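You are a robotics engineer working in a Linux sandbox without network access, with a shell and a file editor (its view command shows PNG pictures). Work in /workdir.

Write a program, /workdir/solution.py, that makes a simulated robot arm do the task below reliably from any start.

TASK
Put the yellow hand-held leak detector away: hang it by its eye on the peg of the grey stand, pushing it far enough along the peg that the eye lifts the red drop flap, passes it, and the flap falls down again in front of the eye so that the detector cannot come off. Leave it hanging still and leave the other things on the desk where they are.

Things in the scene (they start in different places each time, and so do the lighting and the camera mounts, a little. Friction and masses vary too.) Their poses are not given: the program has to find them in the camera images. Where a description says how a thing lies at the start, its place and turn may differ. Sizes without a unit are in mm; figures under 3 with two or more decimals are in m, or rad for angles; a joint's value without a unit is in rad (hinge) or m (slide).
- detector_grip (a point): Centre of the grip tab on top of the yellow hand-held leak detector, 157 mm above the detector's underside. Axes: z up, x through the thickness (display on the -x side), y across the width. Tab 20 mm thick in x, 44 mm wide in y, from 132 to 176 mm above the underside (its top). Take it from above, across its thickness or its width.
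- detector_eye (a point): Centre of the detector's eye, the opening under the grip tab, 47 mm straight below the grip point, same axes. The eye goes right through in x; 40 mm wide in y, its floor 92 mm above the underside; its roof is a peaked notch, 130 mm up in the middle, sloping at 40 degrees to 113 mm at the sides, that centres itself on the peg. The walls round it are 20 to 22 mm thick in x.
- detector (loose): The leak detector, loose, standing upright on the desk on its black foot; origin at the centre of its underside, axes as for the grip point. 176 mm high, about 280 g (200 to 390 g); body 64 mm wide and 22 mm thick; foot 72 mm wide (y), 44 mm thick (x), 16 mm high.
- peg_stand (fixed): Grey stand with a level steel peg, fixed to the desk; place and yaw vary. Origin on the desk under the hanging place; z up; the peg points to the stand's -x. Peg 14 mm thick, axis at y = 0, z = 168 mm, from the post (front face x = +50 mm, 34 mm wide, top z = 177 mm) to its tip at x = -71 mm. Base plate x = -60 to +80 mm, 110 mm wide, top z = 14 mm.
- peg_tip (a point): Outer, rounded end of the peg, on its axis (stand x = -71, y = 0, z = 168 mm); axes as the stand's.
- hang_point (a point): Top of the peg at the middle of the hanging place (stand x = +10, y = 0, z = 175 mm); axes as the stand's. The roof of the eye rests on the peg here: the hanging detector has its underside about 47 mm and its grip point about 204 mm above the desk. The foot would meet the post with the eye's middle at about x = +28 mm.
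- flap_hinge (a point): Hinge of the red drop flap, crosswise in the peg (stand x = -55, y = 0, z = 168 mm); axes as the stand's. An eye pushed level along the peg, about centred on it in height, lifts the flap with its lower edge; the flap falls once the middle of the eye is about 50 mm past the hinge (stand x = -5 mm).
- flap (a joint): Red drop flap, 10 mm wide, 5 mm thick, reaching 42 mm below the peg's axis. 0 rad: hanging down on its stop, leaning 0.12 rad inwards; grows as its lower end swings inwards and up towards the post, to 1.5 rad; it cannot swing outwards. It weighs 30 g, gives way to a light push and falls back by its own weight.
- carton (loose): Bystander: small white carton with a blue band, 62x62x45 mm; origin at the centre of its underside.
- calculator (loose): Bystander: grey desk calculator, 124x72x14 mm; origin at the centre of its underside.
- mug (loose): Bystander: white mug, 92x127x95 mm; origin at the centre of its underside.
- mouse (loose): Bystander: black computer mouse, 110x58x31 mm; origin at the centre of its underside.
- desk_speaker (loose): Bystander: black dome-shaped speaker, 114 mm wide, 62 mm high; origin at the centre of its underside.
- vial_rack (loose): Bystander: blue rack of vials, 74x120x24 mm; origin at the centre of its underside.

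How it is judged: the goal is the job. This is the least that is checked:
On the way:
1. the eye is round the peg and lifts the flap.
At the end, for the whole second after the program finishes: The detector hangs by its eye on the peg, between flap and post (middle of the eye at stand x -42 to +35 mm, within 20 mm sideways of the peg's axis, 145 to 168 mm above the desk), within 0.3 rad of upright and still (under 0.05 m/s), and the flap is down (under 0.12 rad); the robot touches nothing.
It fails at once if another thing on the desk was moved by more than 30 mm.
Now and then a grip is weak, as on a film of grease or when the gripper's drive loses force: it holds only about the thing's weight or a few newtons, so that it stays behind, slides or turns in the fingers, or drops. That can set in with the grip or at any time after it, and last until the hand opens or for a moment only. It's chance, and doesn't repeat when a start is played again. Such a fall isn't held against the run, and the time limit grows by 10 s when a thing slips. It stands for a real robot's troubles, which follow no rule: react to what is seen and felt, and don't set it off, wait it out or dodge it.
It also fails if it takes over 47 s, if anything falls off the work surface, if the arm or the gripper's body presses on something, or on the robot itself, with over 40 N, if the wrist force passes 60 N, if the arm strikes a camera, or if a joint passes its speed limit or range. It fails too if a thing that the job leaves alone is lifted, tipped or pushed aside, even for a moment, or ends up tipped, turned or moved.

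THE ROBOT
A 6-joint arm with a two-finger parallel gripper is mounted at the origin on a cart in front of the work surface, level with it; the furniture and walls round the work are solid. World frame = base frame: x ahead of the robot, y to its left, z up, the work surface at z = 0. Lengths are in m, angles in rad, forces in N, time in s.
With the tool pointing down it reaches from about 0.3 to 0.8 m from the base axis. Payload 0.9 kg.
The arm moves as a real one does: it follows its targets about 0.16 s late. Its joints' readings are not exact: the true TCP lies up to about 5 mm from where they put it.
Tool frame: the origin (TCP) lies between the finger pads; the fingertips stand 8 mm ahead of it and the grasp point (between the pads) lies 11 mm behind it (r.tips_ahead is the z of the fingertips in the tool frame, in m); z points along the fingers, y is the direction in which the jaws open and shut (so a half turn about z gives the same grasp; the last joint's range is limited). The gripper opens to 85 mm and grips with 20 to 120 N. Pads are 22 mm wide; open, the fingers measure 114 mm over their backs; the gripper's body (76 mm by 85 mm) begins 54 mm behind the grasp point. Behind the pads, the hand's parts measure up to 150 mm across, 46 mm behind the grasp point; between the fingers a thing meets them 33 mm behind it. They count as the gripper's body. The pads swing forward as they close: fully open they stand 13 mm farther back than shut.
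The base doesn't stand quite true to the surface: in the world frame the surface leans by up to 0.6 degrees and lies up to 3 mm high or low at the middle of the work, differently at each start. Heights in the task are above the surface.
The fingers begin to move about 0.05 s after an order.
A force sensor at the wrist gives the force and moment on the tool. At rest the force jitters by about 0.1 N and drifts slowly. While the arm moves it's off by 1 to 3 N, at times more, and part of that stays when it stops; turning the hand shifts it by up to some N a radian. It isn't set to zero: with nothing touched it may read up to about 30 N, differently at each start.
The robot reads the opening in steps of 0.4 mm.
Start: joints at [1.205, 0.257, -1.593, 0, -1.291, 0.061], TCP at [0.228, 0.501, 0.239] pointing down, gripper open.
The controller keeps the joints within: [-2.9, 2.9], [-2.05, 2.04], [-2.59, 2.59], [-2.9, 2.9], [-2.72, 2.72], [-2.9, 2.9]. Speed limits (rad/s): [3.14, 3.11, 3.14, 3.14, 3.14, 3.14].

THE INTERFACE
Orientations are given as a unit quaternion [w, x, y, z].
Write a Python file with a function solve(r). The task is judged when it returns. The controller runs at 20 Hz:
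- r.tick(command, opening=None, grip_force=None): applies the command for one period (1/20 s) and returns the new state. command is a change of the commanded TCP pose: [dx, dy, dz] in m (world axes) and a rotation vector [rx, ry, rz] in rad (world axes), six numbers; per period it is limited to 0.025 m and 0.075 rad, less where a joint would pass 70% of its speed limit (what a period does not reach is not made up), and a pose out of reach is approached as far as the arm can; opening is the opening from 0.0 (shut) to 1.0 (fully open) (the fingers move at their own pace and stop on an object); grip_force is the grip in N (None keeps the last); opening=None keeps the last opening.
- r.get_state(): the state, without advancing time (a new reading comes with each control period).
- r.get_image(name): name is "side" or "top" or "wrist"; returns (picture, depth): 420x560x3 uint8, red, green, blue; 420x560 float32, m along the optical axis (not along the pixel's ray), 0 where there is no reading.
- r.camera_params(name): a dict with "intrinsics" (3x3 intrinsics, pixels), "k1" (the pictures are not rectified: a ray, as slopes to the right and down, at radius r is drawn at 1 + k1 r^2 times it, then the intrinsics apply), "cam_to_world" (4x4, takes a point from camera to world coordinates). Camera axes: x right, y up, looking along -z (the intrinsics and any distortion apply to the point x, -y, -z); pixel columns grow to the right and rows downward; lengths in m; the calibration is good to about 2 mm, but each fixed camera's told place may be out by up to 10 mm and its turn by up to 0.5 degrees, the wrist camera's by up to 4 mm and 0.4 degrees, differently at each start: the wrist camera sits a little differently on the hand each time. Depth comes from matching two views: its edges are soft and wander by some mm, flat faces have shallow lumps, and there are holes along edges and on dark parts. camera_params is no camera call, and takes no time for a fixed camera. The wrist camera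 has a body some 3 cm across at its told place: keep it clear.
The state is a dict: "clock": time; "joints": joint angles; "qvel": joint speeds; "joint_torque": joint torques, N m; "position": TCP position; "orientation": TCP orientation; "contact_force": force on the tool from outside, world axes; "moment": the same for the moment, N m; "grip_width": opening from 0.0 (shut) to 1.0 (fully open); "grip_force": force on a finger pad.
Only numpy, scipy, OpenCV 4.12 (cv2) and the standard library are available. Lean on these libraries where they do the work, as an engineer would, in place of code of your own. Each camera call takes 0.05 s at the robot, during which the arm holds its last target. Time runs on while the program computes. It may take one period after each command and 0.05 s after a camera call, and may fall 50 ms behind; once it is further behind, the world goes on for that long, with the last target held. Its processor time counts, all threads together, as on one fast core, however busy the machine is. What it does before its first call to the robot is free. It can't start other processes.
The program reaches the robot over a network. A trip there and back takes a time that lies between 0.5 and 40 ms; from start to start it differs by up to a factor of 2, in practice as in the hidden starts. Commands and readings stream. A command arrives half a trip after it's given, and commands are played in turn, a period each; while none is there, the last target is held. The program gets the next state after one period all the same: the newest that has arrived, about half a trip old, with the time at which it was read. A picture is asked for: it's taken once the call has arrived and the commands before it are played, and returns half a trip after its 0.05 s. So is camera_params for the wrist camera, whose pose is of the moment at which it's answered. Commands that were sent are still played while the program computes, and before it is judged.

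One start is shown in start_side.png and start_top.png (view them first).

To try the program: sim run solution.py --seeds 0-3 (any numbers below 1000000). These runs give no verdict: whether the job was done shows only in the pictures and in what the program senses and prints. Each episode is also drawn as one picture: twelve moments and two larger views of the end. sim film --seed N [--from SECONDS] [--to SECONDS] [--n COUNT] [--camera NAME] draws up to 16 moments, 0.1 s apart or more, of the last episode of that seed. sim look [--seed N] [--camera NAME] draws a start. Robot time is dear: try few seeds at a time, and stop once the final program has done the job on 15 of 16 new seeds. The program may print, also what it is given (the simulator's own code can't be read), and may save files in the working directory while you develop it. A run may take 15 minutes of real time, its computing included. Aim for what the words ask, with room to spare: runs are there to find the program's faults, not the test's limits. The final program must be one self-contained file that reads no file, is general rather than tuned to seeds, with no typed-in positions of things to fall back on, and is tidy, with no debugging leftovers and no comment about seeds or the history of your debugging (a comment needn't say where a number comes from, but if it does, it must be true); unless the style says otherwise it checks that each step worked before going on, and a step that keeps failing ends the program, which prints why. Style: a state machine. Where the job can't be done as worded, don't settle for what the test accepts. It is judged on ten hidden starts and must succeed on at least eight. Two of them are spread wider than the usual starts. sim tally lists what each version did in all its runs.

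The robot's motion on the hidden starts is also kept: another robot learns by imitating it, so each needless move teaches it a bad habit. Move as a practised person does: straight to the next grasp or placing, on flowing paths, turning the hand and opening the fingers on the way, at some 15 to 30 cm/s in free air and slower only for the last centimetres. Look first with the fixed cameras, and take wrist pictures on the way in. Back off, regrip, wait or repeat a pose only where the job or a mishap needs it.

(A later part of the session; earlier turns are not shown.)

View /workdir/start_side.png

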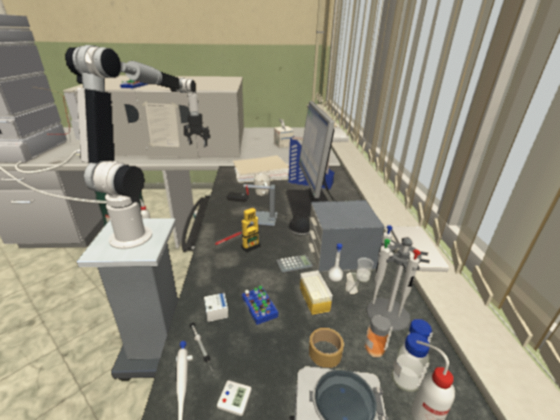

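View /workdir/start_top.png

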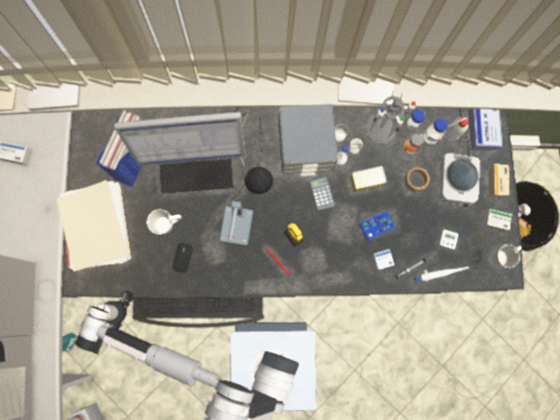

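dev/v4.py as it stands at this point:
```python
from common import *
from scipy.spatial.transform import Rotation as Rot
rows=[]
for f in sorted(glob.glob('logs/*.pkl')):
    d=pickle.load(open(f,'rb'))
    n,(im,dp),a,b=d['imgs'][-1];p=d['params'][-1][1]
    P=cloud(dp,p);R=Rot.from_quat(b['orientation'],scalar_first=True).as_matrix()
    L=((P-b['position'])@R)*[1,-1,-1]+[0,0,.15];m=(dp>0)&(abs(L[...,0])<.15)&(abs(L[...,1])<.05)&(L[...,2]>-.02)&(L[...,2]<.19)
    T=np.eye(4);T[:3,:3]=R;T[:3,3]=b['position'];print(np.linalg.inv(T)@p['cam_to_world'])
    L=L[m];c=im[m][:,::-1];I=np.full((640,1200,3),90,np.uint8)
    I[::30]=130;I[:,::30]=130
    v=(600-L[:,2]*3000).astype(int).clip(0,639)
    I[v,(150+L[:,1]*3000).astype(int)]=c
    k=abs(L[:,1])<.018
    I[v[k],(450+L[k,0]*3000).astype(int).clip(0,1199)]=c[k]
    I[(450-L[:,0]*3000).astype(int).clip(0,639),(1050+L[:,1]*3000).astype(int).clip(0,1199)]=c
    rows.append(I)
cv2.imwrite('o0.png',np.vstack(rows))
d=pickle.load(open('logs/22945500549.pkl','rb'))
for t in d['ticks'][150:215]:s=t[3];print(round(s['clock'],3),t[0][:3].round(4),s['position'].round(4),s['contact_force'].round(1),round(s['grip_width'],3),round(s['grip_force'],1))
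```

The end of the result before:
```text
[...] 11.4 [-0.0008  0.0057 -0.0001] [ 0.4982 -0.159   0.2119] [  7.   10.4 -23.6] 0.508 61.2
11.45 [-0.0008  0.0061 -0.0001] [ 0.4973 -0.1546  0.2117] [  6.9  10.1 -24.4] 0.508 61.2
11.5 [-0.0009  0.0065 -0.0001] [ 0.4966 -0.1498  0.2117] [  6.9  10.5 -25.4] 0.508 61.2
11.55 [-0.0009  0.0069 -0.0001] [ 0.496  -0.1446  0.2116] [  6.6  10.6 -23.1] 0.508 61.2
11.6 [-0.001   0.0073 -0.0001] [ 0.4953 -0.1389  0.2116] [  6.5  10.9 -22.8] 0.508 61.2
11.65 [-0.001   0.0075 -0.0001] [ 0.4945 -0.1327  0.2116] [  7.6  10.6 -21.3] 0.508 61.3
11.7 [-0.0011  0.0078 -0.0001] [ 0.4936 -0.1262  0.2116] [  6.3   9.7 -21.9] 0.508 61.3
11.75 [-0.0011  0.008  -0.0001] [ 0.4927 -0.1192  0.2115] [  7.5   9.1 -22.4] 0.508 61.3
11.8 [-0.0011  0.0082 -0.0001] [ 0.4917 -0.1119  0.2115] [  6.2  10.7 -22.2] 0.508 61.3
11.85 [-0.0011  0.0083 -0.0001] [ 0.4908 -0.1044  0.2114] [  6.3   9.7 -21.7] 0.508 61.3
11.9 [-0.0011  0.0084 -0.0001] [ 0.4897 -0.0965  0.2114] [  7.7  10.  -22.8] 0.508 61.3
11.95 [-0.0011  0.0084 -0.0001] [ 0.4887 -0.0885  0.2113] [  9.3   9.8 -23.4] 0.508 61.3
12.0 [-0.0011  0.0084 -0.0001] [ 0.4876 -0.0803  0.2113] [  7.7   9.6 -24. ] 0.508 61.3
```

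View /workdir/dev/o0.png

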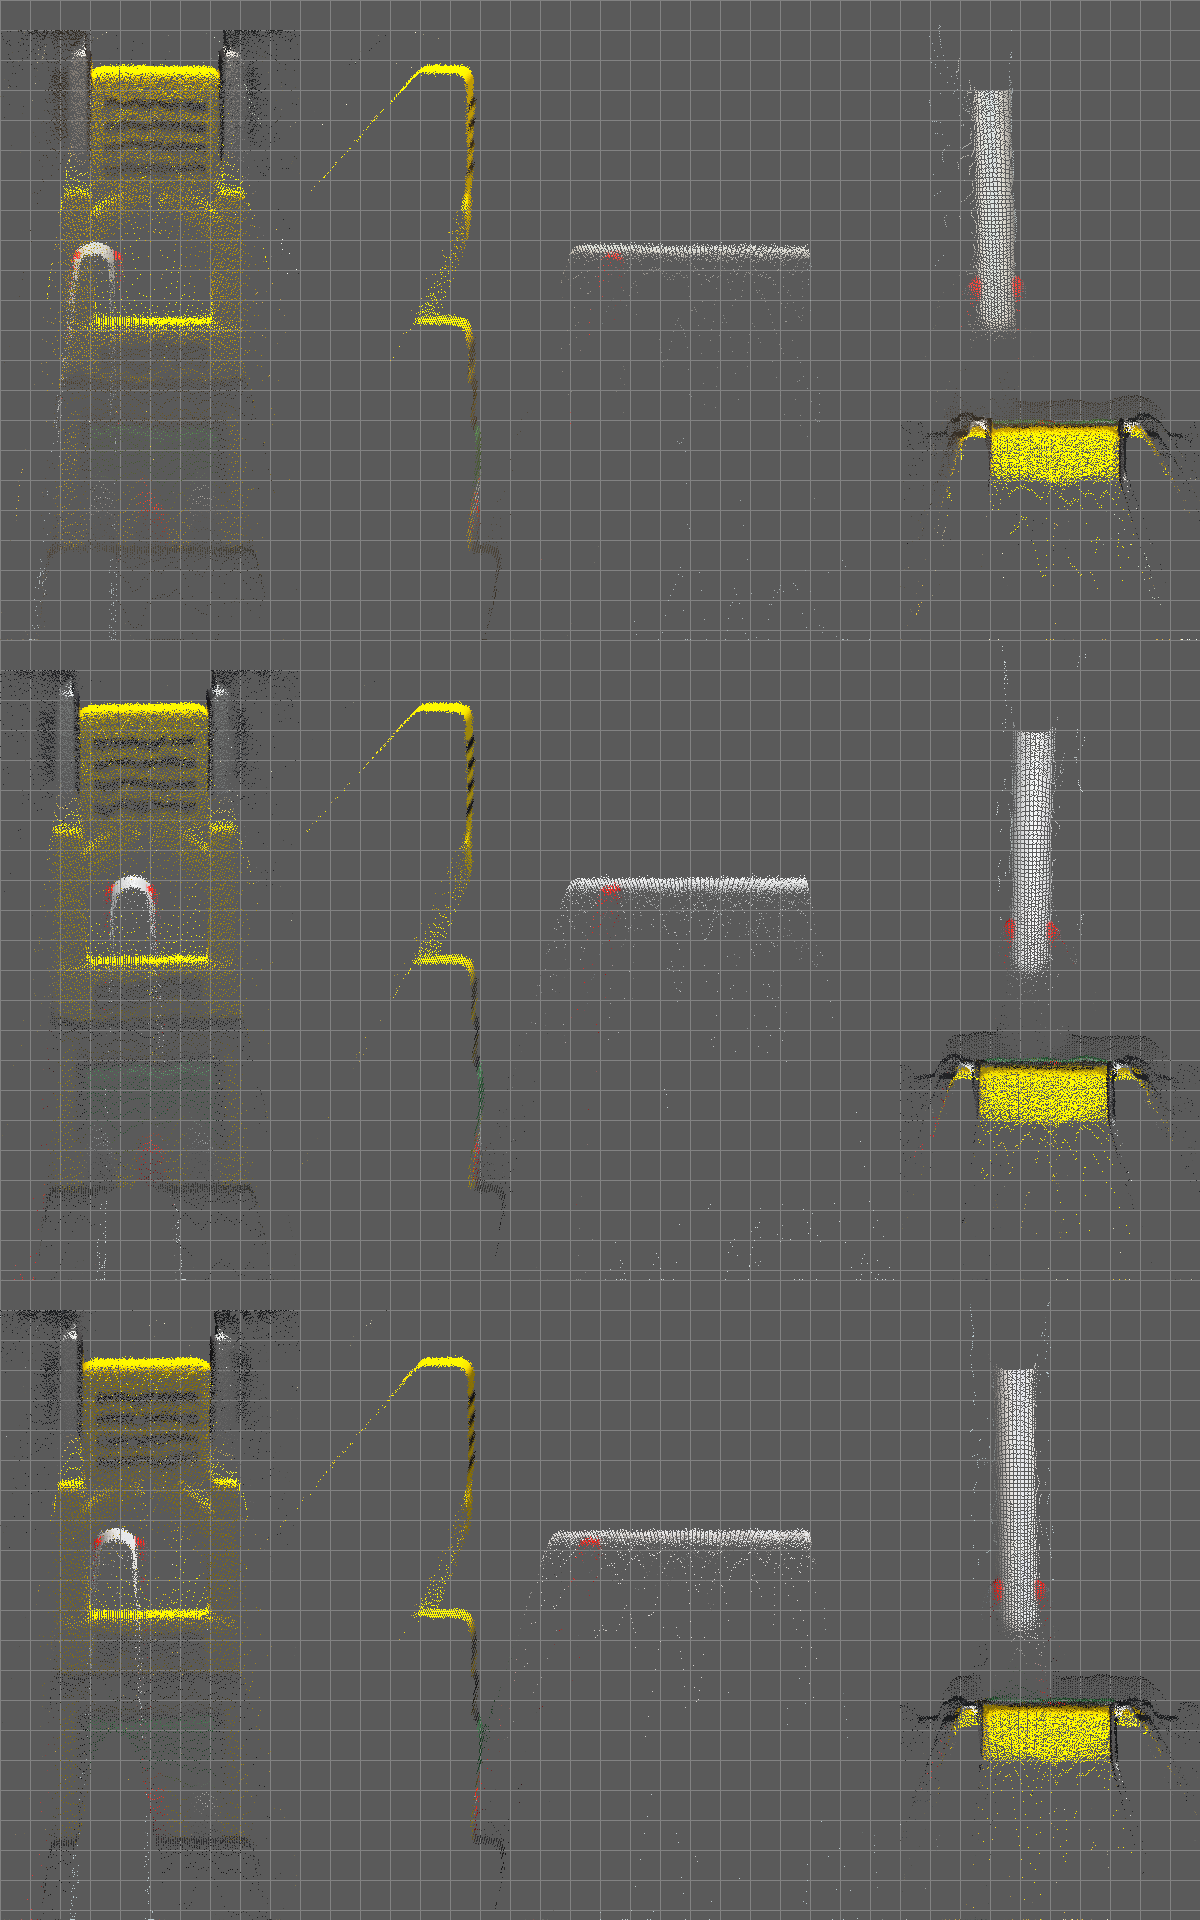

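```bash
cd /workdir; cat > solution.py <<'E'
"""Hang the leak detector on the peg of its stand, behind the drop flap.

The top camera gives the rough places of detector and stand.  The hand takes the tab across
its width, so that the wrist camera has the eye and the peg in one picture; shape models
fitted to its depth tell how the detector sits in the fingers and where the peg is.

Poses are 4x4 matrices; lengths are in m.
"""
import cv2
import numpy as np
from scipy.optimize import least_squares
from scipy.spatial import cKDTree
from scipy.spatial.transform import Rotation

PERIOD = 0.05
UP = np.array([0.0, 0.0, 1.0])

# Detector, in its own frame.
HEIGHT = 0.176
TAB_WIDTH = 0.044
TCP_ON_TAB = 0.147              # height of the TCP with the pads on the tab
EYE = 0.110                     # height of the middle of the eye
EYE_SEAT = 0.121                # height of the peg's axis when the notch rests on it

# Stand, in its own frame.
PEG_Z = 0.168
PEG_RADIUS = 0.007
TIP_X = -0.071
HINGE_X = -0.055
LOOK_X = -0.112                 # the eye is here for the picture that aims it
PAST_FLAP_X = -0.005
HANG_X = 0.011

# Hand and motion.
FULL_OPENING = 0.085
CARRY_GRIP, LIGHT_GRIP, FIRM_GRIP = 40.0, 20.0, 100.0
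FAST, CARRY, SLOW, CREEP = 0.28, 0.22, 0.09, 0.04
ACCELERATION = 0.7
TURN_RATE = 1.1
RELEASE_GAP = 0.002             # the detector is let go this far above what takes its weight
BUMP_FORCE = 9.0
PICTURE_AGE = 0.025             # how much older a picture is than the state that comes with it

MAX_VISITS = 5


class GiveUp(Exception):
    """The job cannot be finished."""


class Dropped(Exception):
    """The fingers no longer hold the tab."""


class Bumped(Exception):
    """A guarded move met resistance."""


# ---------------------------------------------------------------- geometry

def pose(position=(0, 0, 0), rotation=np.eye(3)):
    matrix = np.eye(4)
    matrix[:3, :3], matrix[:3, 3] = rotation, position
    return matrix


def turn(axis, angle):
    return Rotation.from_euler(axis, angle).as_matrix()


def apply(frame, points):
    return np.asarray(points) @ frame[:3, :3].T + frame[:3, 3]


def local(frame, points):
    return (np.asarray(points) - frame[:3, 3]) @ frame[:3, :3]


def wrap(angle):
    return (angle + np.pi) % (2 * np.pi) - np.pi


def yaw_of(frame):
    return np.arctan2(frame[1, 0], frame[0, 0])


def tilt_of(frame):
    return np.arccos(np.clip(frame[2, 2], -1, 1))


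def turn_between(start, end):
    """Rotation vector, in world axes, from one frame's orientation to another's."""
    return Rotation.from_matrix(end[:3, :3] @ start[:3, :3].T).as_rotvec()


def thinned(points, count):
    return points[np.linspace(0, len(points) - 1, min(count, len(points))).astype(int)]


HALF_TURN = pose(rotation=turn("z", np.pi))
TOP_GRASP = pose((0, 0, TCP_ON_TAB), turn("x", np.pi))     # the tool in the detector's frame


# ---------------------------------------------------------------- seeing

class View:
    """One picture with its depth and the pose of the camera that took it."""

    def __init__(self, picture, depth, params, frame):
        self.picture, self.depth, self.frame = picture, depth, frame
        self.intrinsics, self.k1 = params["intrinsics"], params["k1"]
        self.hsv = cv2.cvtColor(picture, cv2.COLOR_RGB2HSV)

    def yellow(self):
        return cv2.inRange(self.hsv, (17, 120, 45), (35, 255, 255)) > 0

    def red(self):
        hue = self.hsv[..., 0]
        return ((hue < 8) | (hue > 170)) & (self.hsv[..., 1] > 110) & (self.hsv[..., 2] > 50)

    def smooth(self):
        """Pixels away from depth edges, where the readings are mixed."""
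        step = cv2.morphologyEx(self.depth, cv2.MORPH_GRADIENT, np.ones((3, 3), np.uint8))
        return step < 0.045 * self.depth

    def points(self, mask=True, stride=1):
        """World points of the masked pixels that have a depth reading."""
        rows, cols = np.nonzero((mask & (self.depth > 0))[::stride, ::stride])
        if not len(rows):
            return np.empty((0, 3))
        rows, cols = rows * stride, cols * stride
        pixels = np.stack([cols, rows], -1).astype(float)[:, None]
        slopes = cv2.undistortPoints(pixels, self.intrinsics, np.array([self.k1, 0, 0, 0]))[:, 0]
        rays = np.c_[slopes[:, 0], -slopes[:, 1], -np.ones(len(rows))]
        return apply(self.frame, rays * self.depth[rows, cols, None])

    def project(self, points):
        """Columns, rows and depths of world points."""
        x, y, z = np.moveaxis(local(self.frame, points), -1, 0)
        right, down = -x / z, y / z
        scale = 1 + self.k1 * np.minimum(right ** 2 + down ** 2, 2.0)
        (fx, _, cx), (_, fy, cy), _ = self.intrinsics
        return np.float32(fx * right * scale + cx), np.float32(fy * down * scale + cy), -z

    def sample(self, layer, points, interpolation=cv2.INTER_LINEAR):
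        """Values of an image-sized layer at a 2-D array of world points."""
        cols, rows, _ = self.project(points)
        return cv2.remap(np.float32(layer), cols, rows, interpolation)


def detector_distance(p):
    """Signed distance to the detector's surface, in its frame."""
    def box(thickness, width, low, high, radius=0.002):
        half = np.array([thickness, width, high - low]) / 2 - radius
        q = np.abs(p - UP * (low + high) / 2) - half
        return np.linalg.norm(np.maximum(q, 0), axis=1) + np.minimum(q.max(1), 0) - radius

    side, z, slope = np.abs(p[:, 1]), p[:, 2], np.radians(40)
    roof = (z - 0.130) * np.cos(slope) + side * np.sin(slope)
    eye = np.max([side - 0.020, 0.092 - z, roof], axis=0)
    solid = np.min([box(0.044, 0.072, 0, 0.016), box(0.022, 0.064, 0.010, 0.134),
                    box(0.020, TAB_WIDTH, 0.120, HEIGHT)], axis=0)
    return np.maximum(solid, -eye)


class DetectorModel:
    """The detector's surface as points with normals, and its fit to a view."""

    SPACING = 0.002

    def __init__(self):
        s = self.SPACING
        grid = np.mgrid[-0.0245:0.025:s, -0.0385:0.039:s, -0.0025:0.18:s].reshape(3, -1).T
        grid = grid[np.abs(detector_distance(grid)) < s / 2]
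        slope = np.stack([detector_distance(grid + e) - detector_distance(grid - e)
                          for e in np.eye(3) * 1e-4], -1)
        self.normals = slope / np.maximum(np.linalg.norm(slope, axis=1, keepdims=True), 1e-12)
        self.surface = grid - detector_distance(grid)[:, None] * self.normals

    def facing(self, frame, view):
        towards = local(frame, view.frame[:3, 3]) - self.surface
        return np.einsum("ij,ij->i", towards, self.normals) > 0

    def fit(self, view, points, frame):
        """Robust ICP of the yellow points from a guessed pose; returns pose and quality."""
        pivot = UP * EYE
        for tolerance in (0.015, 0.005, 0.002):
            visible = self.facing(frame, view) & (self.surface[:, 2] > 0.017)
            surface, normals = self.surface[visible], self.normals[visible]
            tree = cKDTree(surface, balanced_tree=False, compact_nodes=False)
            for _ in range(6):
                seen = local(frame, points)
                distance, nearest = tree.query(seen)
                gap, normal = seen - surface[nearest], normals[nearest]
                along = np.einsum("ij,ij->i", gap, normal)
                beyond_edge = distance ** 2 - along ** 2 > (0.8 * self.SPACING) ** 2
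                normal[beyond_edge] = gap[beyond_edge] / distance[beyond_edge, None]
                error = np.where(beyond_edge, distance, along)
                jacobian = np.c_[normal, np.cross(seen - pivot, normal) / 0.05]
                weighted = jacobian.T / (1 + (error / tolerance) ** 2)
                step = np.linalg.solve(weighted @ jacobian + 0.5 * np.eye(6), weighted @ error)
                spin = Rotation.from_rotvec(step[3:] / 0.05).as_matrix()
                frame = frame @ pose(pivot + step[:3] - spin @ pivot, spin)
        return frame, np.mean(np.abs(error) < 0.003) - self.seen_through(frame, view)

    def seen_through(self, frame, view):
        """Share of the model's surface at which the camera sees something farther away."""
        points = apply(frame, self.surface[self.facing(frame, view)][::5])[None]
        nearest = cv2.erode(view.depth, np.ones((5, 5), np.uint8))
        measured = view.sample(nearest, points, cv2.INTER_NEAREST)
        return np.mean(measured > view.project(points)[2] + 0.008)

    def find(self, view, points, guess=None):
        """Pose of the detector that the points belong to, or None."""
        if len(points) < 60:
            return None
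        if guess is not None:
            frame, quality = self.fit(view, thinned(points, 400), guess)
            if quality > 0.8:
                return frame
        centre = points.mean(0)
        length = np.linalg.eigh(np.cov(points.T))[1][:, 2]
        few, fits = thinned(points, 200), []
        for axis in (UP, length, -length):
            lean = Rotation.align_vectors(axis, UP)[0].as_matrix()
            along = points @ axis
            base = centre + axis * (np.percentile(along, 99) - along.mean() - HEIGHT)
            fits += [self.fit(view, few, pose(base, lean @ turn("z", spin)))
                     for spin in np.arange(4) * np.pi / 4]
        best = max(fits, key=lambda fit: fit[1])[0]
        frame, quality = self.fit(view, thinned(points, 400), best)
        return frame if quality > 0.65 else None


def in_reach(points):
    radius = np.hypot(points[:, 0], points[:, 1])
    return (points[:, 0] > 0.2) & (radius < 0.85) & (points[:, 2] > -0.03)


def densest_clump(points, radius):
    crowd = cKDTree(points).query_ball_point(points, radius, return_length=True)
    return points[np.linalg.norm(points - points[crowd.argmax()], axis=1) < 1.5 * radius]


def rough_detector(top):
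    """Rough pose of the standing detector in the top view: the tall yellow thing."""
    points = top.points(top.yellow())
    points = points[in_reach(points) & (points[:, 2] > 0.10) & (points[:, 2] < 0.21)]
    if len(points) < 15:
        return None
    outline = densest_clump(points, 0.04)[:, :2]
    thin = np.linalg.eigh(np.cov(outline.T))[1][:, 0]
    return pose((*outline.mean(0), 0), turn("z", np.arctan2(thin[1], thin[0])))


def rough_stand(top):
    """Rough pose of the stand in the top view: a tall thin line over a light plate."""
    cell, margin = 0.004, 27
    x, y = np.mgrid[0.25:0.90:cell, -0.55:0.55:cell]
    height = np.zeros(top.depth.shape)
    height[top.depth > 0] = top.points()[:, 2]
    peg_level = ((height > 0.11) & (height < 0.21)) | (top.depth == 0)
    tall = top.sample(peg_level, np.dstack([x, y, np.full_like(x, PEG_Z)]))
    grey = cv2.cvtColor(top.picture, cv2.COLOR_RGB2GRAY)
    light = top.sample(grey, np.dstack([x, y, np.full_like(x, 0.014)]))
    a, b = np.mgrid[-margin:margin + 1, -margin:margin + 1] * cell

    def match(yaw):
        u, v = a * np.cos(yaw) + b * np.sin(yaw), np.abs(b * np.cos(yaw) - a * np.sin(yaw))
        peg = (u > TIP_X) & (u < 0.08) & (v < np.where(u < 0.045, 0.011, 0.020))
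        plate = (u > -0.06) & (u < 0.08) & (v < 0.055)
        score = (cv2.matchTemplate(tall, np.float32(peg), cv2.TM_CCOEFF_NORMED)
                 + cv2.matchTemplate(light, np.float32(plate), cv2.TM_CCOEFF_NORMED))
        i, j = np.add(np.unravel_index(score.argmax(), score.shape), margin)
        return score.max(), yaw, x[i, j], y[i, j]

    coarse = max(map(match, np.radians(np.arange(-180, 180, 15))))
    score, yaw, *place = max(map(match, coarse[1] + np.radians(np.arange(-9, 10, 3))))
    return pose((*place, 0), turn("z", yaw)) if score > 1.0 else None


def refine_stand(view, stand, detector):
    """Stand pose from the peg and the red ends of its hinge in a wrist view, or None."""
    def at_peg(points):
        points = points[detector_distance(local(detector, points)) > 0.008]
        x, y, z = local(stand, points).T
        return points[(x > -0.11) & (x < 0.03) & (np.abs(y) < 0.05) & (np.abs(z - PEG_Z) < 0.018)]

    smooth = view.smooth()
    peg = local(stand, at_peg(view.points(smooth & (view.hsv[..., 1] < 80), 2)))
    hinge = at_peg(view.points(view.red()))
    if len(peg) < 60 or len(hinge) < 8:
        return None
    peg = thinned(peg, 300)
    middle = np.median(peg, axis=0)

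    def off_surface(axis):
        y, z, slope = axis
        return np.hypot(peg[:, 1] - y - slope * (peg[:, 0] - middle[0]), peg[:, 2] - z) - PEG_RADIUS

    fit = least_squares(off_surface, [middle[1], middle[2] - PEG_RADIUS, 0], loss="soft_l1",
                        f_scale=0.001, x_scale=[1, 1, 30], max_nfev=20)
    if np.median(np.abs(fit.fun)) > 0.0015:
        return None
    y, z, slope = fit.x
    stand = stand @ pose((middle[0], y, z - PEG_Z), turn("z", np.arctan(slope)))
    return stand @ pose((np.median(local(stand, hinge)[:, 0]) - HINGE_X, 0, 0))


def flap_redness(side, stand):
    """How red the side view is along the best-matching place for a hanging flap."""
    picture = np.float32(side.picture)
    redness = (picture[..., 0] - picture[..., 1:].max(-1)) / (picture.sum(-1) + 30)
    drop = np.linspace(0.012, 0.038, 6)
    flap = np.c_[HINGE_X + 0.12 * drop, 0 * drop, PEG_Z - drop]
    shifts = np.mgrid[-7:8, -7:8].reshape(2, -1).T * 0.004 @ side.frame[:3, :2].T
    return side.sample(redness, apply(stand, flap) + shifts[:, None]).min(1).max()


# ---------------------------------------------------------------- moving

def rounded_path(corners, radius):
    """Closely spaced points along a polyline with its corners rounded off."""
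    corners = np.array(corners)
    corners = corners[np.r_[np.linalg.norm(np.diff(corners, axis=0), axis=1) > 1e-4, True]]
    t = np.linspace(0, 1, 16)[:, None]
    pieces = [corners[:1]]
    for before, corner, after in zip(corners, corners[1:], corners[2:]):
        entry, leave = (corner + (p - corner) * min(0.5, radius / np.linalg.norm(p - corner))
                        for p in (before, after))
        pieces.append((1 - t) ** 2 * entry + 2 * t * (1 - t) * corner + t ** 2 * leave)
    path = np.vstack(pieces + [corners[-1:]])
    run = np.r_[0, np.cumsum(np.linalg.norm(np.diff(path, axis=0), axis=1))]
    even = np.linspace(0, run[-1], 120)
    return np.stack([np.interp(even, run, axis) for axis in path.T], -1), run[-1]


class Arm:
    """Smooth moves of the commanded tool pose, and pictures with their poses."""

    def __init__(self, robot):
        self.robot = robot
        self.state = robot.get_state()
        self.target = self.tool()
        self.velocity = np.zeros(3)
        self.opening, self.grip = 1.0, CARRY_GRIP
        self.holding = False
        self.params = {name: robot.camera_params(name) for name in ("top", "side", "wrist")}
        self.mount = np.linalg.inv(self.target) @ self.params["wrist"]["cam_to_world"]

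    def tool(self):
        rotation = Rotation.from_quat(self.state["orientation"], scalar_first=True)
        return pose(self.state["position"], rotation.as_matrix())

    def width(self):
        return self.state["grip_width"] * FULL_OPENING

    def step(self, target):
        shift = target[:3, 3] - self.target[:3, 3]
        command = np.r_[shift, turn_between(self.target, target)]
        self.state = self.robot.tick(command, opening=self.opening, grip_force=self.grip)
        self.target, self.velocity = target, shift / PERIOD
        if self.holding and self.width() < TAB_WIDTH - 0.008:
            self.holding = False
            raise Dropped

    def wait(self, done, timeout):
        for _ in range(round(timeout / PERIOD)):
            if done():
                return True
            self.step(self.target)
        return done()

    def settle(self, tolerance=0.002):
        """Let the arm catch up with its target; False if it does not get there."""
        def there():
            tool = self.tool()
            return (np.linalg.norm(tool[:3, 3] - self.target[:3, 3]) < tolerance
                    and np.linalg.norm(turn_between(tool, self.target)) < 0.02)

        if self.wait(there, 0.7):
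            return True
        self.target = self.tool()
        return False

    def brake(self):
        while np.linalg.norm(self.velocity) > 0.05:
            self.step(pose(self.velocity * 0.5 * PERIOD) @ self.target)

    def move(self, goal, via=(), speed=FAST, arrive=None, through=False, radius=0.05,
             turning=(0.0, 1.0), guarded=False):
        """Go to a pose past rounded via points, carrying on from the present velocity.

        arrive is the speed over the last centimetre, which is kept at the end if through is
        set; turning is the part of the path over which the hand turns.  A guarded move goes
        back to where the tool is when the force changes, and raises Bumped.
        """
        start = self.target
        path, length = rounded_path([start[:3, 3], *via, goal[:3, 3]], radius)
        spin = turn_between(start, goal)
        part = np.linspace(0, 1, len(path))
        ds = max(length, 1e-4) * part[1]
        turned = np.clip((part - turning[0]) / (turning[1] - turning[0]), 0, 1)
        turned = (turned + turned ** 2 * (3 - 2 * turned)) / 2

        heading = np.gradient(path, ds, axis=0)
        bend = np.linalg.norm(np.gradient(heading, ds, axis=0), axis=1)
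        turn_per_metre = np.gradient(turned, ds) * np.linalg.norm(spin)
        limit = np.min([np.full(len(path), speed), np.sqrt(1.5 * ACCELERATION / (bend + 1e-6)),
                        TURN_RATE / (turn_per_metre + 1e-6)], axis=0)
        if arrive:
            limit = np.where((1 - part) * length < 0.01, np.minimum(limit, arrive), limit)
        limit[0] = min(limit[0], max(self.velocity @ heading[0], 0))
        limit[-1] *= through
        apart = np.abs(part[:, None] - part) * ds / part[1]
        pace = np.sqrt(np.min(limit ** 2 + 2 * ACCELERATION * apart, axis=1))
        times = np.r_[0, np.cumsum(2 * ds / (pace[1:] + pace[:-1]))]

        force = self.state["contact_force"]
        for t in np.linspace(0, times[-1], int(np.ceil(times[-1] / PERIOD)) + 1)[1:]:
            rotation = Rotation.from_rotvec(spin * np.interp(t, times, turned)).as_matrix()
            self.step(pose([np.interp(t, times, axis) for axis in path.T],
                           rotation @ start[:3, :3]))
            if guarded and np.linalg.norm(self.state["contact_force"] - force) > BUMP_FORCE:
                self.step(self.tool())
                self.velocity = np.zeros(3)
                raise Bumped
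        if not through:
            self.velocity = np.zeros(3)

    def close(self, grip):
        """Close the fingers; True if they stop on the tab's width."""
        self.opening, self.grip = 0.0, grip
        self.wait(lambda: self.state["grip_force"] > 0.6 * grip
                  or self.width() < TAB_WIDTH / 2, 0.8)
        self.holding = abs(self.width() - TAB_WIDTH) < 0.005
        return self.holding

    def open(self):
        self.opening, self.holding = 1.0, False
        return self.wait(lambda: self.width() > TAB_WIDTH + 0.016, 1.0)

    def look(self, name):
        before, then = self.tool(), self.state["clock"]
        picture, depth = self.robot.get_image(name)
        self.state = self.robot.get_state()
        frame = self.params[name]["cam_to_world"]
        if name == "wrist":
            now = self.tool()
            back = PICTURE_AGE / max(self.state["clock"] - then, PERIOD)
            rotation = Rotation.from_rotvec(back * turn_between(now, before)).as_matrix()
            frame = pose(now[:3, 3] + back * (before[:3, 3] - now[:3, 3]),
                         rotation @ now[:3, :3]) @ self.mount
        return View(picture, depth, self.params[name], frame)


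# ---------------------------------------------------------------- the job

class Job:
    """The state machine: each state is a method that returns the next, or None at the end."""

    def __init__(self, robot):
        self.model = DetectorModel()
        self.arm = Arm(robot)
        self.stand = None           # pose of the stand
        self.detector = None        # pose of the detector when it was last seen
        self.grasp = TOP_GRASP      # pose of the tool in the detector's frame
        self.rough = None           # the top camera's detector pose, until the wrist's is known
        self.home = None            # where the detector last stood on the desk
        self.top = None             # the first top view
        self.decoys = None          # points of other yellow things
        self.flap_down = None       # redness of the hanging flap in the side view

    def run(self):
        state, visits = self.survey, {}
        while state:
            name = state.__name__
            visits[name] = visits.get(name, 0) + 1
            if visits[name] > MAX_VISITS:
                raise GiveUp(f"step '{name}' keeps failing")
            self.report(name)
            try:
                state = state()
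            except Dropped:
                self.report("the detector slipped out of the fingers")
                self.arm.brake()
                state = self.search

    def report(self, text):
        print(f"{self.arm.state['clock']:5.1f} s  {text}")

    # ---- helpers

    def yellow_near(self, view, centre, radius, mask=True, stride=1):
        points = view.points(view.yellow() & mask, stride)
        points = points[(np.linalg.norm(points - centre, axis=1) < radius) & in_reach(points)]
        return points[self.decoys.query(points, distance_upper_bound=0.03)[0] > 0.03]

    def see_detector(self, view, guess, radius=0.16):
        """Update the detector's pose from a wrist view; False if it is not recognised."""
        points = self.yellow_near(view, apply(guess, UP * EYE), radius, view.smooth(), 2)
        found = self.model.find(view, points, guess)
        if found is not None:
            self.detector = found if found[:3, 0] @ guess[:3, 0] > 0 else found @ HALF_TURN
        return found is not None

    def see_grasp(self):
        """Measure how the detector sits in the fingers; returns the view."""
        view = self.arm.look("wrist")
        tool = view.frame @ np.linalg.inv(self.arm.mount)
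        if not self.see_detector(view, tool @ np.linalg.inv(self.grasp)):
            raise Dropped
        self.grasp = np.linalg.inv(self.detector) @ tool
        if self.slid() > 0.04:
            raise Dropped
        return view

    def slid(self):
        """How far the fingers are from their place on the tab."""
        return np.linalg.norm(self.grasp[:3, 3] - TOP_GRASP[:3, 3])

    def swung(self):
        """How far the detector has turned in the fingers."""
        return np.linalg.norm(turn_between(TOP_GRASP, self.grasp))

    def eye(self):
        """The middle of the eye in the stand's frame, with z from the peg's axis."""
        return local(self.stand, apply(self.detector, UP * EYE)) - UP * PEG_Z

    def on_peg(self):
        x, y, z = self.eye()
        return TIP_X - 0.008 < x < 0.04 and abs(y) < 0.016 and abs(z) < 0.018

    def eye_at(self, x, y=0.0, z=0.0):
        """Tool pose that holds the detector upright with its eye at this place by the peg."""
        return self.stand @ pose((x, y, PEG_Z + z - EYE)) @ self.grasp

    def grasp_pose(self):
        """Tool pose on the tab, of the two ways round the one that needs less turning."""
        tab = apply(self.detector, UP * TCP_ON_TAB)
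        if tilt_of(self.detector) < 0.06:
            self.detector = pose(tab - UP * TCP_ON_TAB, turn("z", yaw_of(self.detector)))

        def cost(detector):
            yaw = yaw_of(detector)
            return (abs(wrap(yaw - yaw_of(self.stand)))
                    + 0.5 * abs(wrap(yaw - yaw_of(self.arm.target)))
                    + 10 * (abs(wrap(yaw - np.arctan2(tab[1], tab[0]))) > 2.4))

        self.detector = min(self.detector, self.detector @ HALF_TURN, key=cost)
        return self.detector @ TOP_GRASP

    def tallest_between(self, start, end):
        """Height of the tallest bystander in the corridor between two places."""
        points = self.top.points(~self.top.yellow() & self.top.smooth(), 2)
        points = points[(points[:, 2] > 0.03) & (points[:, 2] < 0.13)]
        for frame, radius in ((self.stand, 0.11), (self.home, 0.07)):
            points = points[np.linalg.norm(points[:, :2] - frame[:2, 3], axis=1) > radius]
        line = cKDTree(np.linspace(start[:2], end[:2], 30))
        heights = points[line.query(points[:, :2])[0] < 0.06, 2]
        return np.sort(heights)[-3] if len(heights) >= 3 else 0.0

    # ---- states of an undisturbed run

    def survey(self):
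        """Find detector and stand with the fixed cameras."""
        self.top = self.arm.look("top")
        self.rough, self.stand = rough_detector(self.top), rough_stand(self.top)
        if self.rough is None or self.stand is None:
            self.report("the top camera does not show both detector and stand")
            return self.survey
        self.detector = self.rough
        side = self.arm.look("side")
        self.flap_down = flap_redness(side, self.stand)
        yellow = np.vstack([view.points(view.yellow()) for view in (self.top, side)])
        self.decoys = cKDTree(yellow[np.linalg.norm(yellow[:, :2] - self.rough[:2, 3], axis=1) > 0.1])
        return self.reach

    def reach(self):
        """Swing over to the detector and take a close picture while coming down to it."""
        above = pose(UP * 0.09) @ self.grasp_pose()
        self.arm.move(above, via=[above[:3, 3] + UP * 0.04], arrive=0.11, through=True,
                      radius=0.10, turning=(0.0, 0.85))
        if not self.see_detector(self.arm.look("wrist"), self.detector):
            self.arm.brake()
            return self.search
        # The top camera misplaces detector and stand alike.
        shift = apply(self.detector, UP * TCP_ON_TAB) - apply(self.rough, UP * TCP_ON_TAB)
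        self.stand = pose(shift) @ self.stand
        return self.take

    def take(self):
        """Come down round the tab and close the fingers."""
        goal = self.grasp_pose()
        self.arm.move(goal, via=[apply(goal, -UP * 0.045)], speed=0.16, arrive=SLOW, radius=0.03,
                      turning=(0.0, 0.65))
        if not (self.arm.settle(0.004) and self.arm.close(CARRY_GRIP)):
            self.report("the fingers did not get the tab")
            return self.search
        self.grasp = TOP_GRASP
        if self.on_peg():
            return self.thread
        self.home = self.detector
        return self.lift

    def lift(self):
        """Lift the detector off the desk and check that it came along."""
        self.arm.move(pose(UP * 0.045) @ self.arm.target, speed=0.15, arrive=0.12, through=True)
        return self.carry

    def carry(self):
        """Carry it round to the front of the peg."""
        here, goal = self.arm.target[:3, 3], self.eye_at(LOOK_X)
        x, y, _ = local(self.stand, here)
        via = [here.copy(), self.eye_at(LOOK_X - 0.035)[:3, 3]]
        if x > LOOK_X - 0.02:
            via.insert(1, self.eye_at(LOOK_X - 0.03, np.clip(y, -0.08, 0.08))[:3, 3])
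        clear = self.tallest_between(here, via[-1]) + 0.02 + self.grasp[2, 3]
        for point in via:
            point[2] = max(goal[2, 3], clear, here[2])
        self.arm.move(goal, via, speed=CARRY, arrive=0.07, through=True, radius=0.06,
                      turning=(0.05, 0.85))
        return self.aim

    def aim(self):
        """Measure eye and peg in one picture."""
        view = self.see_grasp()
        stand = refine_stand(view, self.stand, self.detector)
        if stand is None:
            self.report("the peg is not where it was expected")
            self.arm.settle()
            return self.aim
        self.stand = stand
        if self.slid() > 0.02 or self.swung() > 0.35:
            self.report("the detector has shifted too far in the fingers")
            return self.put_down
        return self.thread

    def thread(self):
        """Push the eye along the peg, centred on it, so that it lifts the flap and passes it."""
        here = local(self.stand, apply(self.arm.target @ np.linalg.inv(self.grasp), UP * EYE))
        lined_up = here[0] if self.on_peg() else min(here[0] + 0.015, TIP_X - 0.024)
        try:
            self.arm.move(self.eye_at(max(HANG_X - 0.008, lined_up)),
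                          via=[self.eye_at(lined_up)[:3, 3]], speed=SLOW, arrive=0.05,
                          through=True, radius=0.01, turning=(0.0, 0.25), guarded=True)
        except Bumped:
            self.report("the detector met resistance")
            return self.back_off
        return self.seat

    def seat(self):
        """Check that the eye is round the peg, and lower its notch onto the hanging place."""
        self.arm.grip = LIGHT_GRIP
        self.see_grasp()
        if not self.on_peg():
            self.report("the eye is not round the peg")
            return self.back_off
        goal = self.eye_at(HANG_X, z=EYE - EYE_SEAT + RELEASE_GAP)
        try:
            self.arm.move(goal, via=[np.r_[goal[:2, 3], self.arm.target[2, 3]]], speed=CREEP,
                          radius=0.01, guarded=True)
        except Bumped:
            self.report("the notch met the peg early")
        self.arm.settle()
        return self.let_go

    def let_go(self):
        """Open the fingers and rise clear of the tab."""
        self.detector = self.arm.target @ np.linalg.inv(self.grasp)
        if not self.arm.open():
            return self.let_go
        self.arm.move(self.arm.target @ pose(-UP * 0.07), speed=0.2)
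        return self.verify

    def verify(self):
        """Check that the detector hangs still behind the flap, and that the flap is down."""
        flap = flap_redness(self.arm.look("side"), self.stand)
        last = None
        for _ in range(25):
            if not self.see_detector(self.arm.look("wrist"), self.detector) or not self.on_peg():
                return self.search
            middle = apply(self.detector, UP * HEIGHT / 3)
            if last is not None and np.linalg.norm(middle - last) < 0.003:
                break
            last = middle
        else:
            raise GiveUp("the detector keeps swinging")
        if self.eye()[0] < PAST_FLAP_X and flap < 0.4 * self.flap_down or self.eye()[0] < -0.02:
            self.report("the eye is not past the flap")
            return self.take
        self.report(f"the detector hangs at x = {1000 * self.eye()[0]:.0f} mm")
        return None

    # ---- states that deal with mishaps

    def back_off(self):
        raise GiveUp("todo")

    def put_down(self):
        raise GiveUp("todo")

    def search(self):
        self.arm.open(); self.arm.wait(lambda: False, 1); self.arm.look('wrist')
        raise GiveUp("todo")


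def solve(r):
    job = Job(r)
    try:
        job.run()
    except GiveUp as reason:
        job.report(f"giving up: {reason}")
E
cat > dev/hooks.py <<'E'


DBG=[]
_fit=DetectorModel.fit
def _f(s,v,p,f):
    o=_fit(s,v,p,f); DBG.append(o[1]); return o
DetectorModel.fit=_f
_sd=Job.see_detector
def _s(s,v,g,*a,**k):
    n=len(DBG); o=_sd(s,v,g,*a,**k)
    print('      see',o,'q',round(DBG[-1],2) if len(DBG)>n else None,'nfit',len(DBG)-n,'tab',apply(s.detector,UP*.147).round(4),'yaw %.3f tilt %.3f'%(yaw_of(s.detector),tilt_of(s.detector)),'eye',(s.eye()*1e3).round(1));return o
Job.see_detector=_s
_sg=Job.see_grasp
def _g(s):
    v=_sg(s);print('      grasp',((s.grasp[:3,3]-TOP_GRASP[:3,3])*1e3).round(1),turn_between(TOP_GRASP,s.grasp).round(3));return v
Job.see_grasp=_g
_rs=refine_stand
def refine_stand(v,st,d):
    o=_rs(v,st,d)
    if o is not None: print('      stand',o[:3,3].round(4),'%.3f'%yaw_of(o),'tip shift',((local(st,apply(o,[TIP_X,0,0]))-[TIP_X,0,0])*1e3).round(1),'dyaw %.3f'%(yaw_of(o)-yaw_of(st)))
    return o
_fr=flap_redness
def flap_redness(*a):
    o=_fr(*a);print('      flap %.3f'%o);return o
E
cat > dev/go.sh <<'E'
#!/bin/bash
# usage: go.sh seeds [extra files]
s=$1; shift
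cd /workdir; cat solution.py dev/hooks.py "$@" dev/logwrap.py > dev/run.py; sim run dev/run.py --seeds $s
E
chmod +x dev/go.sh
cat > dev/off.py <<'E'
import sys,pickle,glob,time;sys.path.insert(0,'/workdir')
from solution import *
M=DetectorModel();print(len(M.surface))
for f in sorted(glob.glob('g_*.pkl')):
    d=pickle.load(open(f,'rb'));V={n:View(*d[n][0],d[n][1],d[n][1]['cam_to_world']) for n in('top','side')}
    t=time.time();a=rough_detector(V['top']);b=rough_stand(V['top']);print(a[:2,3],yaw_of(a),b[:2,3],yaw_of(b),flap_redness(V['side'],b),time.time()-t)
for f in ['logs/22945500549.pkl','logs/22945326466.pkl','logs/22945812819.pkl']:
    d=pickle.load(open(f,'rb'))
    V=[View(*i[1],p[1],p[1]['cam_to_world']) for i,p in zip(d['imgs'],d['params'])]
    g=rough_detector(V[2]);st=rough_stand(V[2])
    for k in (4,5,6,7,8,9,11):
        v=V[k];s=d['imgs'][k][3]
        if k>6:g=pose(s['position'],Rotation.from_quat(s['orientation'],scalar_first=True).as_matrix())@np.linalg.inv(TOP_GRASP)
        t=time.time();p=v.points(v.yellow()&v.smooth(),2);p=p[np.linalg.norm(p-apply(g,UP*.11),axis=1)<.14]
        o,q=M.fit(v,thinned(p,400),g);t=time.time()-t
        t2=time.time();o2=M.find(v,p);t2=time.time()-t2
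        print(k,len(p),apply(o,UP*.147).round(4),'%.3f %.3f q%.2f t%.3f'%(yaw_of(o),tilt_of(o),q,t),None if o2 is None else apply(o2,UP*.147).round(4),round(t2,2))
        if k>8:
            t=time.time();s2=refine_stand(v,st,o);print('  stand',apply(s2,[TIP_X,0,0]).round(4),yaw_of(s2),time.time()-t)
E
cd dev; python off.py
```

```text
8922
[ 0.49950023 -0.15618079] -2.6766593357971775 [0.606 0.018] -0.26179938779914946 0.20136422 0.10964560508728027
[ 0.50319016 -0.14212952] 2.5810097892893964 [0.602 0.03 ] -0.20943951023931948 0.20108539 0.09160900115966797
[ 0.48465329 -0.18968501] -1.5523224933772723 [0.53 0.03] 0.15707963267948963 0.15288077 0.08883094787597656
[ 0.42140126 -0.22056472] -2.539201953112974 [0.538 0.118] 0.41887902047863895 0.2585003 0.08986544609069824
[ 0.36663255 -0.32246077] -1.6738605008852325 [0.542 0.13 ] -0.05235987755982989 0.16895823 0.08892703056335449
[ 0.55313976 -0.16920187] -2.6519234986388227 [0.622 0.018] -0.20943951023931948 0.18247198 0.08656120300292969
4 811 [ 0.4953 -0.1678  0.1489] -2.739 0.014 q0.99 t0.009 [ 0.4953 -0.1678  0.1489] 0.08
5 1545 [ 0.4956 -0.1691  0.1492] -2.752 0.002 q1.00 t0.009 [ 0.4958 -0.1695  0.1492] 0.09
6 3410 [ 0.4952 -0.1684  0.1492] -2.752 0.007 q0.99 t0.011 [ 0.4952 -0.1684  0.1492] 0.08
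7 3444 [ 0.4962 -0.1706  0.1493] 0.389 0.019 q1.00 t0.010 [ 0.4967 -0.1718  0.1492] 0.08
8 3434 [ 0.4963 -0.1715  0.2086] 0.384 0.010 q0.99 t0.009 [ 0.4963 -0.1715  0.2086] 0.08
9 3394 [0.4651 0.0564 0.2074] -0.255 0.009 q1.00 t0.010 [0.4647 0.0548 0.2074] 0.08
  stand [0.5319 0.0329 0.0032] -0.25277004927582025 0.023464202880859375
11 3415 [0.4937 0.0481 0.207 ] -0.252 0.008 q0.99 t0.010 [0.4936 0.048  0.207 ] 0.08
  stand [0.5323 0.0322 0.0032] -0.23931272786621743 0.023951292037963867
4 868 [ 0.431  -0.2409  0.149 ] -2.459 0.013 q0.98 t0.010 [ 0.4332 -0.2436  0.149 ] 0.08
5 1700 [ 0.4307 -0.241   0.1488] -2.472 0.002 q0.99 t0.010 [ 0.4313 -0.2418  0.1488] 0.08
6 3611 [ 0.4308 -0.2409  0.1487] -2.470 0.007 q0.99 t0.010 [ 0.4313 -0.2415  0.1487] 0.08
7 3600 [ 0.4318 -0.2417  0.1488] 0.671 0.006 q0.99 t0.010 [ 0.4315 -0.2414  0.1488] 0.08
8 3545 [ 0.4313 -0.2415  0.208 ] 0.674 0.011 q0.99 t0.009 [ 0.4311 -0.2414  0.2081] 0.08
9 3620 [0.4057 0.0565 0.2075] 0.424 0.007 q0.99 t0.010 [0.4057 0.0565 0.2075] 0.09
  stand [0.4778 0.0703 0.001 ] 0.40283298390458505 0.022635459899902344
11 3604 [0.4327 0.0689 0.2062] 0.421 0.007 q0.98 t0.010 [0.4327 0.069  0.2062] 0.09
  stand [0.4786 0.0705 0.0009] 0.4087933790203852 0.021509885787963867
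4 768 [ 0.4961 -0.1474  0.1447] 2.459 0.014 q0.98 t0.010 [ 0.4961 -0.1474  0.1447] 0.08
5 1466 [ 0.4969 -0.146   0.1445] 2.433 0.013 q0.99 t0.009 [ 0.4953 -0.1478  0.1445] 0.08
6 3177 [ 0.4966 -0.1462  0.1445] 2.443 0.010 q0.99 t0.010 [ 0.4954 -0.1476  0.1445] 0.08
7 3147 [ 0.4961 -0.1475  0.1446] -0.705 0.014 q1.00 t0.009 [ 0.4961 -0.1474  0.1446] 0.08
8 3170 [ 0.494  -0.1491  0.2039] -0.708 0.019 q1.00 t0.010 [ 0.4939 -0.1491  0.2039] 0.08
9 3163 [0.4585 0.0549 0.2022] -0.166 0.016 q1.00 t0.009 [0.4586 0.0553 0.2022] 0.08
  stand [ 0.5201  0.0353 -0.001 ] -0.17872480915170122 0.023035049438476562
11 3125 [0.4882 0.0515 0.2022] -0.162 0.004 q0.99 t0.011 [0.4882 0.0515 0.2022] 0.08
  stand [ 0.5206  0.0355 -0.0008] -0.18777269618494247 0.02169942855834961
```

```bash
cd /workdir; python - <<'E'
s=open('solution.py').read()
s=s.replace('''        return frame, np.mean(np.abs(error) < 0.003) - self.seen_through(frame, view)
''','''        fitting = np.abs(error) < 0.003
        if fitting.any():       # seen face on, only the outline tells the sideways place
            left, right = np.percentile(seen[fitting, 1], [1, 99])
            if right - left > 0.056:
                frame = frame @ pose((0, (left + right) / 2, 0))
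        return frame, fitting.mean() - self.seen_through(frame, view)
''')
s=s.replace('''arrive=0.12, through=True)
        return self.carry
''','''arrive=0.12, through=True)
        self.see_grasp()
        if self.slid() > 0.008 or self.swung() > 0.15:
            self.report("the detector slides in the fingers")
            return self.put_down
        return self.carry
''')
open('solution.py','w').write(s)
E
dev/go.sh 0-3
```

```text
seed 0: ran (11.62 s, 0.1 s of it while the program computed)
  peaks (forces smoothed over 0.04 s; joint_speed as a share of its limit): {'wrist_N': 11.42, 'joint_speed': 0.42}
  printed:
      0.0 s  survey
          flap 0.208
      0.3 s  reach
          see True q 0.99 nfit 1 tab [ 0.496  -0.1692  0.1462] yaw 0.388 tilt 0.007 eye [ -45.4 -215.5  -58.8]
      3.4 s  take
      4.7 s  lift
          see True q 0.99 nfit 1 tab [ 0.4953 -0.1702  0.1762] yaw 0.390 tilt 0.012 eye [ -46.4 -207.1  -28. ]
          grasp [ 0.8  1.8 -2. ] [-0.009 -0.001 -0.002]
      5.3 s  carry
      6.8 s  aim
          see True q 0.99 nfit 1 tab [0.4881 0.0506 0.2057] yaw -0.309 tilt 0.007 eye [-1.211e+02  1.000e-01  1.500e+00]
          grasp [ 0.8  1.8 -2. ] [-0.    -0.001 -0.006]
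          stand [0.6034 0.015  0.0027] -0.243 tip shift [-0.3 -2.9  3.5] dyaw 0.071
      6.9 s  thread
      8.3 s  seat
          see True q 0.99 nfit 1 tab [0.6    0.0153 0.2028] yaw -0.254 tilt 0.021 eye [-4.2 -0.5 -4.9]
          grasp [1.3 2.6 3.3] [-0.001 -0.023  0.005]
      9.1 s  let_go
     10.0 s  verify
          flap 0.183
          see True q 0.99 nfit 1 tab [0.6147 0.0124 0.1975] yaw -0.243 tilt 0.018 eye [ 11.3  -0.4 -10.2]
          see True q 0.99 nfit 1 tab [0.6148 0.0132 0.1971] yaw -0.251 tilt 0.024 eye [ 11.3   0.2 -10.6]
     10.3 s  the detector hangs at x = 11 mm
    LOG /workdir/dev/logs/23260234387.pkl
seed 1: ran (12.13 s, 0.11 s of it while the program computed)
  peaks (forces smoothed over 0.04 s; joint_speed as a share of its limit): {'wrist_N': 8.45, 'joint_speed': 0.25}
  printed:
      0.0 s  survey
          flap 0.260
      0.3 s  reach
          see True q 0.98 nfit 1 tab [ 0.4321 -0.2416  0.146 ] yaw 0.675 tilt 0.007 eye [-239.4 -287.3  -59. ]
      3.5 s  take
      4.9 s  lift
          see True q 0.99 nfit 1 tab [ 0.4303 -0.2406  0.176 ] yaw 0.673 tilt 0.018 eye [-238.8 -257.6  -27.9]
          grasp [ 0.6 -0.9 -1.7] [-0.013 -0.007  0.002]
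      5.4 s  carry
      7.1 s  aim
          see True q 0.98 nfit 1 tab [0.4319 0.0427 0.2059] yaw 0.414 tilt 0.012 eye [-121.7   -0.4    2. ]
          grasp [ 0.7 -1.  -1.7] [ 0.    -0.007  0.007]
          stand [5.456e-01 9.950e-02 3.000e-04] 0.413 tip shift [5.2 6.1 1.3] dyaw -0.006
      7.2 s  thread
      8.7 s  seat
          see True q 1.0 nfit 1 tab [0.5427 0.099  0.2055] yaw 0.413 tilt 0.009 eye [-3.1  0.6  0.3]
          grasp [ 0.7 -1.5 -1.7] [ 0.006 -0.014  0.007]
      9.6 s  let_go
     10.5 s  verify
          flap 0.270
          see True q 0.99 nfit 1 tab [0.5562 0.1049 0.1953] yaw 0.406 tilt 0.016 eye [11.6  0.3 -9.9]
          see True q 0.99 nfit 1 tab [0.5564 0.1045 0.1948] yaw 0.404 tilt 0.007 eye [ 11.7   0.3 -10.5]
     10.8 s  the detector hangs at x = 12 mm
    LOG /workdir/dev/logs/23258267272.pkl
seed 2: ran (11.68 s, 0.11 s of it while the program computed)
  peaks (forces smoothed over 0.04 s; joint_speed as a share of its limit): {'wrist_N': 5.43, 'joint_speed': 0.22}
  printed:
      0.0 s  survey
          flap 0.190
      0.3 s  reach
          see True q 0.99 nfit 1 tab [ 0.4966 -0.1479  0.1418] yaw -0.692 tilt 0.014 eye [ -61.2 -198.6  -63.1]
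      3.4 s  take
      4.7 s  lift
          see True q 1.0 nfit 1 tab [ 0.4942 -0.1473  0.1718] yaw -0.703 tilt 0.005 eye [ -58.  -191.7  -28.1]
          grasp [ 1.3  0.8 -1.5] [-0.003 -0.002  0.011]
      5.2 s  carry
      6.7 s  aim
          see True q 0.99 nfit 1 tab [0.4725 0.0537 0.2005] yaw -0.212 tilt 0.004 eye [-121.     0.3    0.7]
          grasp [ 1.2  1.4 -1.4] [-0.006 -0.007  0.015]
          stand [ 0.5926  0.0219 -0.0013] -0.192 tip shift [ 3.1 -7.2  3.9] dyaw 0.018
      6.8 s  thread
      8.3 s  seat
          see True q 0.99 nfit 1 tab [0.5899 0.0237 0.2041] yaw -0.187 tilt 0.010 eye [-2.9  1.   0.4]
          grasp [ 1.3  0.3 -1.4] [ 0.003 -0.007  0.01 ]
      9.2 s  let_go
     10.1 s  verify
          flap 0.197
          see True q 0.99 nfit 1 tab [0.604  0.0198 0.1936] yaw -0.197 tilt 0.002 eye [ 11.6   0.3 -10.1]
          see True q 1.0 nfit 1 tab [0.6039 0.019  0.193 ] yaw -0.196 tilt 0.006 eye [ 11.5  -0.5 -10.7]
     10.4 s  the detector hangs at x = 12 mm
    LOG /workdir/dev/logs/23259350163.pkl
seed 3: ran (12.02 s, 0.11 s of it while the program computed)
  peaks (forces smoothed over 0.04 s; joint_speed as a share of its limit): {'wrist_N': 10.01, 'joint_speed': 0.47}
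  printed:
      0.0 s  survey
          flap 0.153
      0.3 s  reach
          see True q 0.99 nfit 1 tab [ 0.4891 -0.184   0.1399] yaw 1.530 tilt 0.013 eye [ -88.  -200.3  -65.1]
      3.5 s  take
      4.8 s  lift
          see True q 0.99 nfit 1 tab [ 0.4892 -0.1825  0.1711] yaw 1.527 tilt 0.007 eye [ -95.  -202.4  -26.8]
          grasp [-0.8  0.8 -3.1] [-0.003 -0.002  0.003]
      5.4 s  carry
      7.2 s  aim
          see True q 0.99 nfit 1 tab [0.4206 0.0104 0.2002] yaw 0.218 tilt 0.004 eye [-121.7    0.3    2.3]
          grasp [-0.8  0.9 -3.1] [ 0.002 -0.002 -0.004]
          stand [ 0.5381  0.0391 -0.0029] 0.160 tip shift [-0.8  7.6  4.2] dyaw -0.050
      7.3 s  thread
      8.7 s  seat
          see True q 0.99 nfit 1 tab [0.5358 0.0381 0.2024] yaw 0.149 tilt 0.012 eye [-2.6 -0.2  0.4]
          grasp [-0.9  1.6 -3. ] [-0.009 -0.005  0.007]
      9.6 s  let_go
     10.4 s  verify
          flap 0.155
          see True q 1.0 nfit 1 tab [0.5492 0.0409 0.1927] yaw 0.147 tilt 0.009 eye [11.5 -0.  -9.4]
          see True q 0.99 nfit 1 tab [0.5493 0.0404 0.1922] yaw 0.150 tilt 0.010 eye [11.5 -0.4 -9.9]
     10.7 s  the detector hangs at x = 12 mm
    LOG /workdir/dev/logs/23259820646.pkl
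seed 0 drawn, picture: /workdir/pics/film_13_0.png
seed 1 drawn, picture: /workdir/pics/film_13_1.png
seed 2 drawn, picture: /workdir/pics/film_13_2.png
seed 3 drawn, picture: /workdir/pics/film_13_3.png
4 run
```

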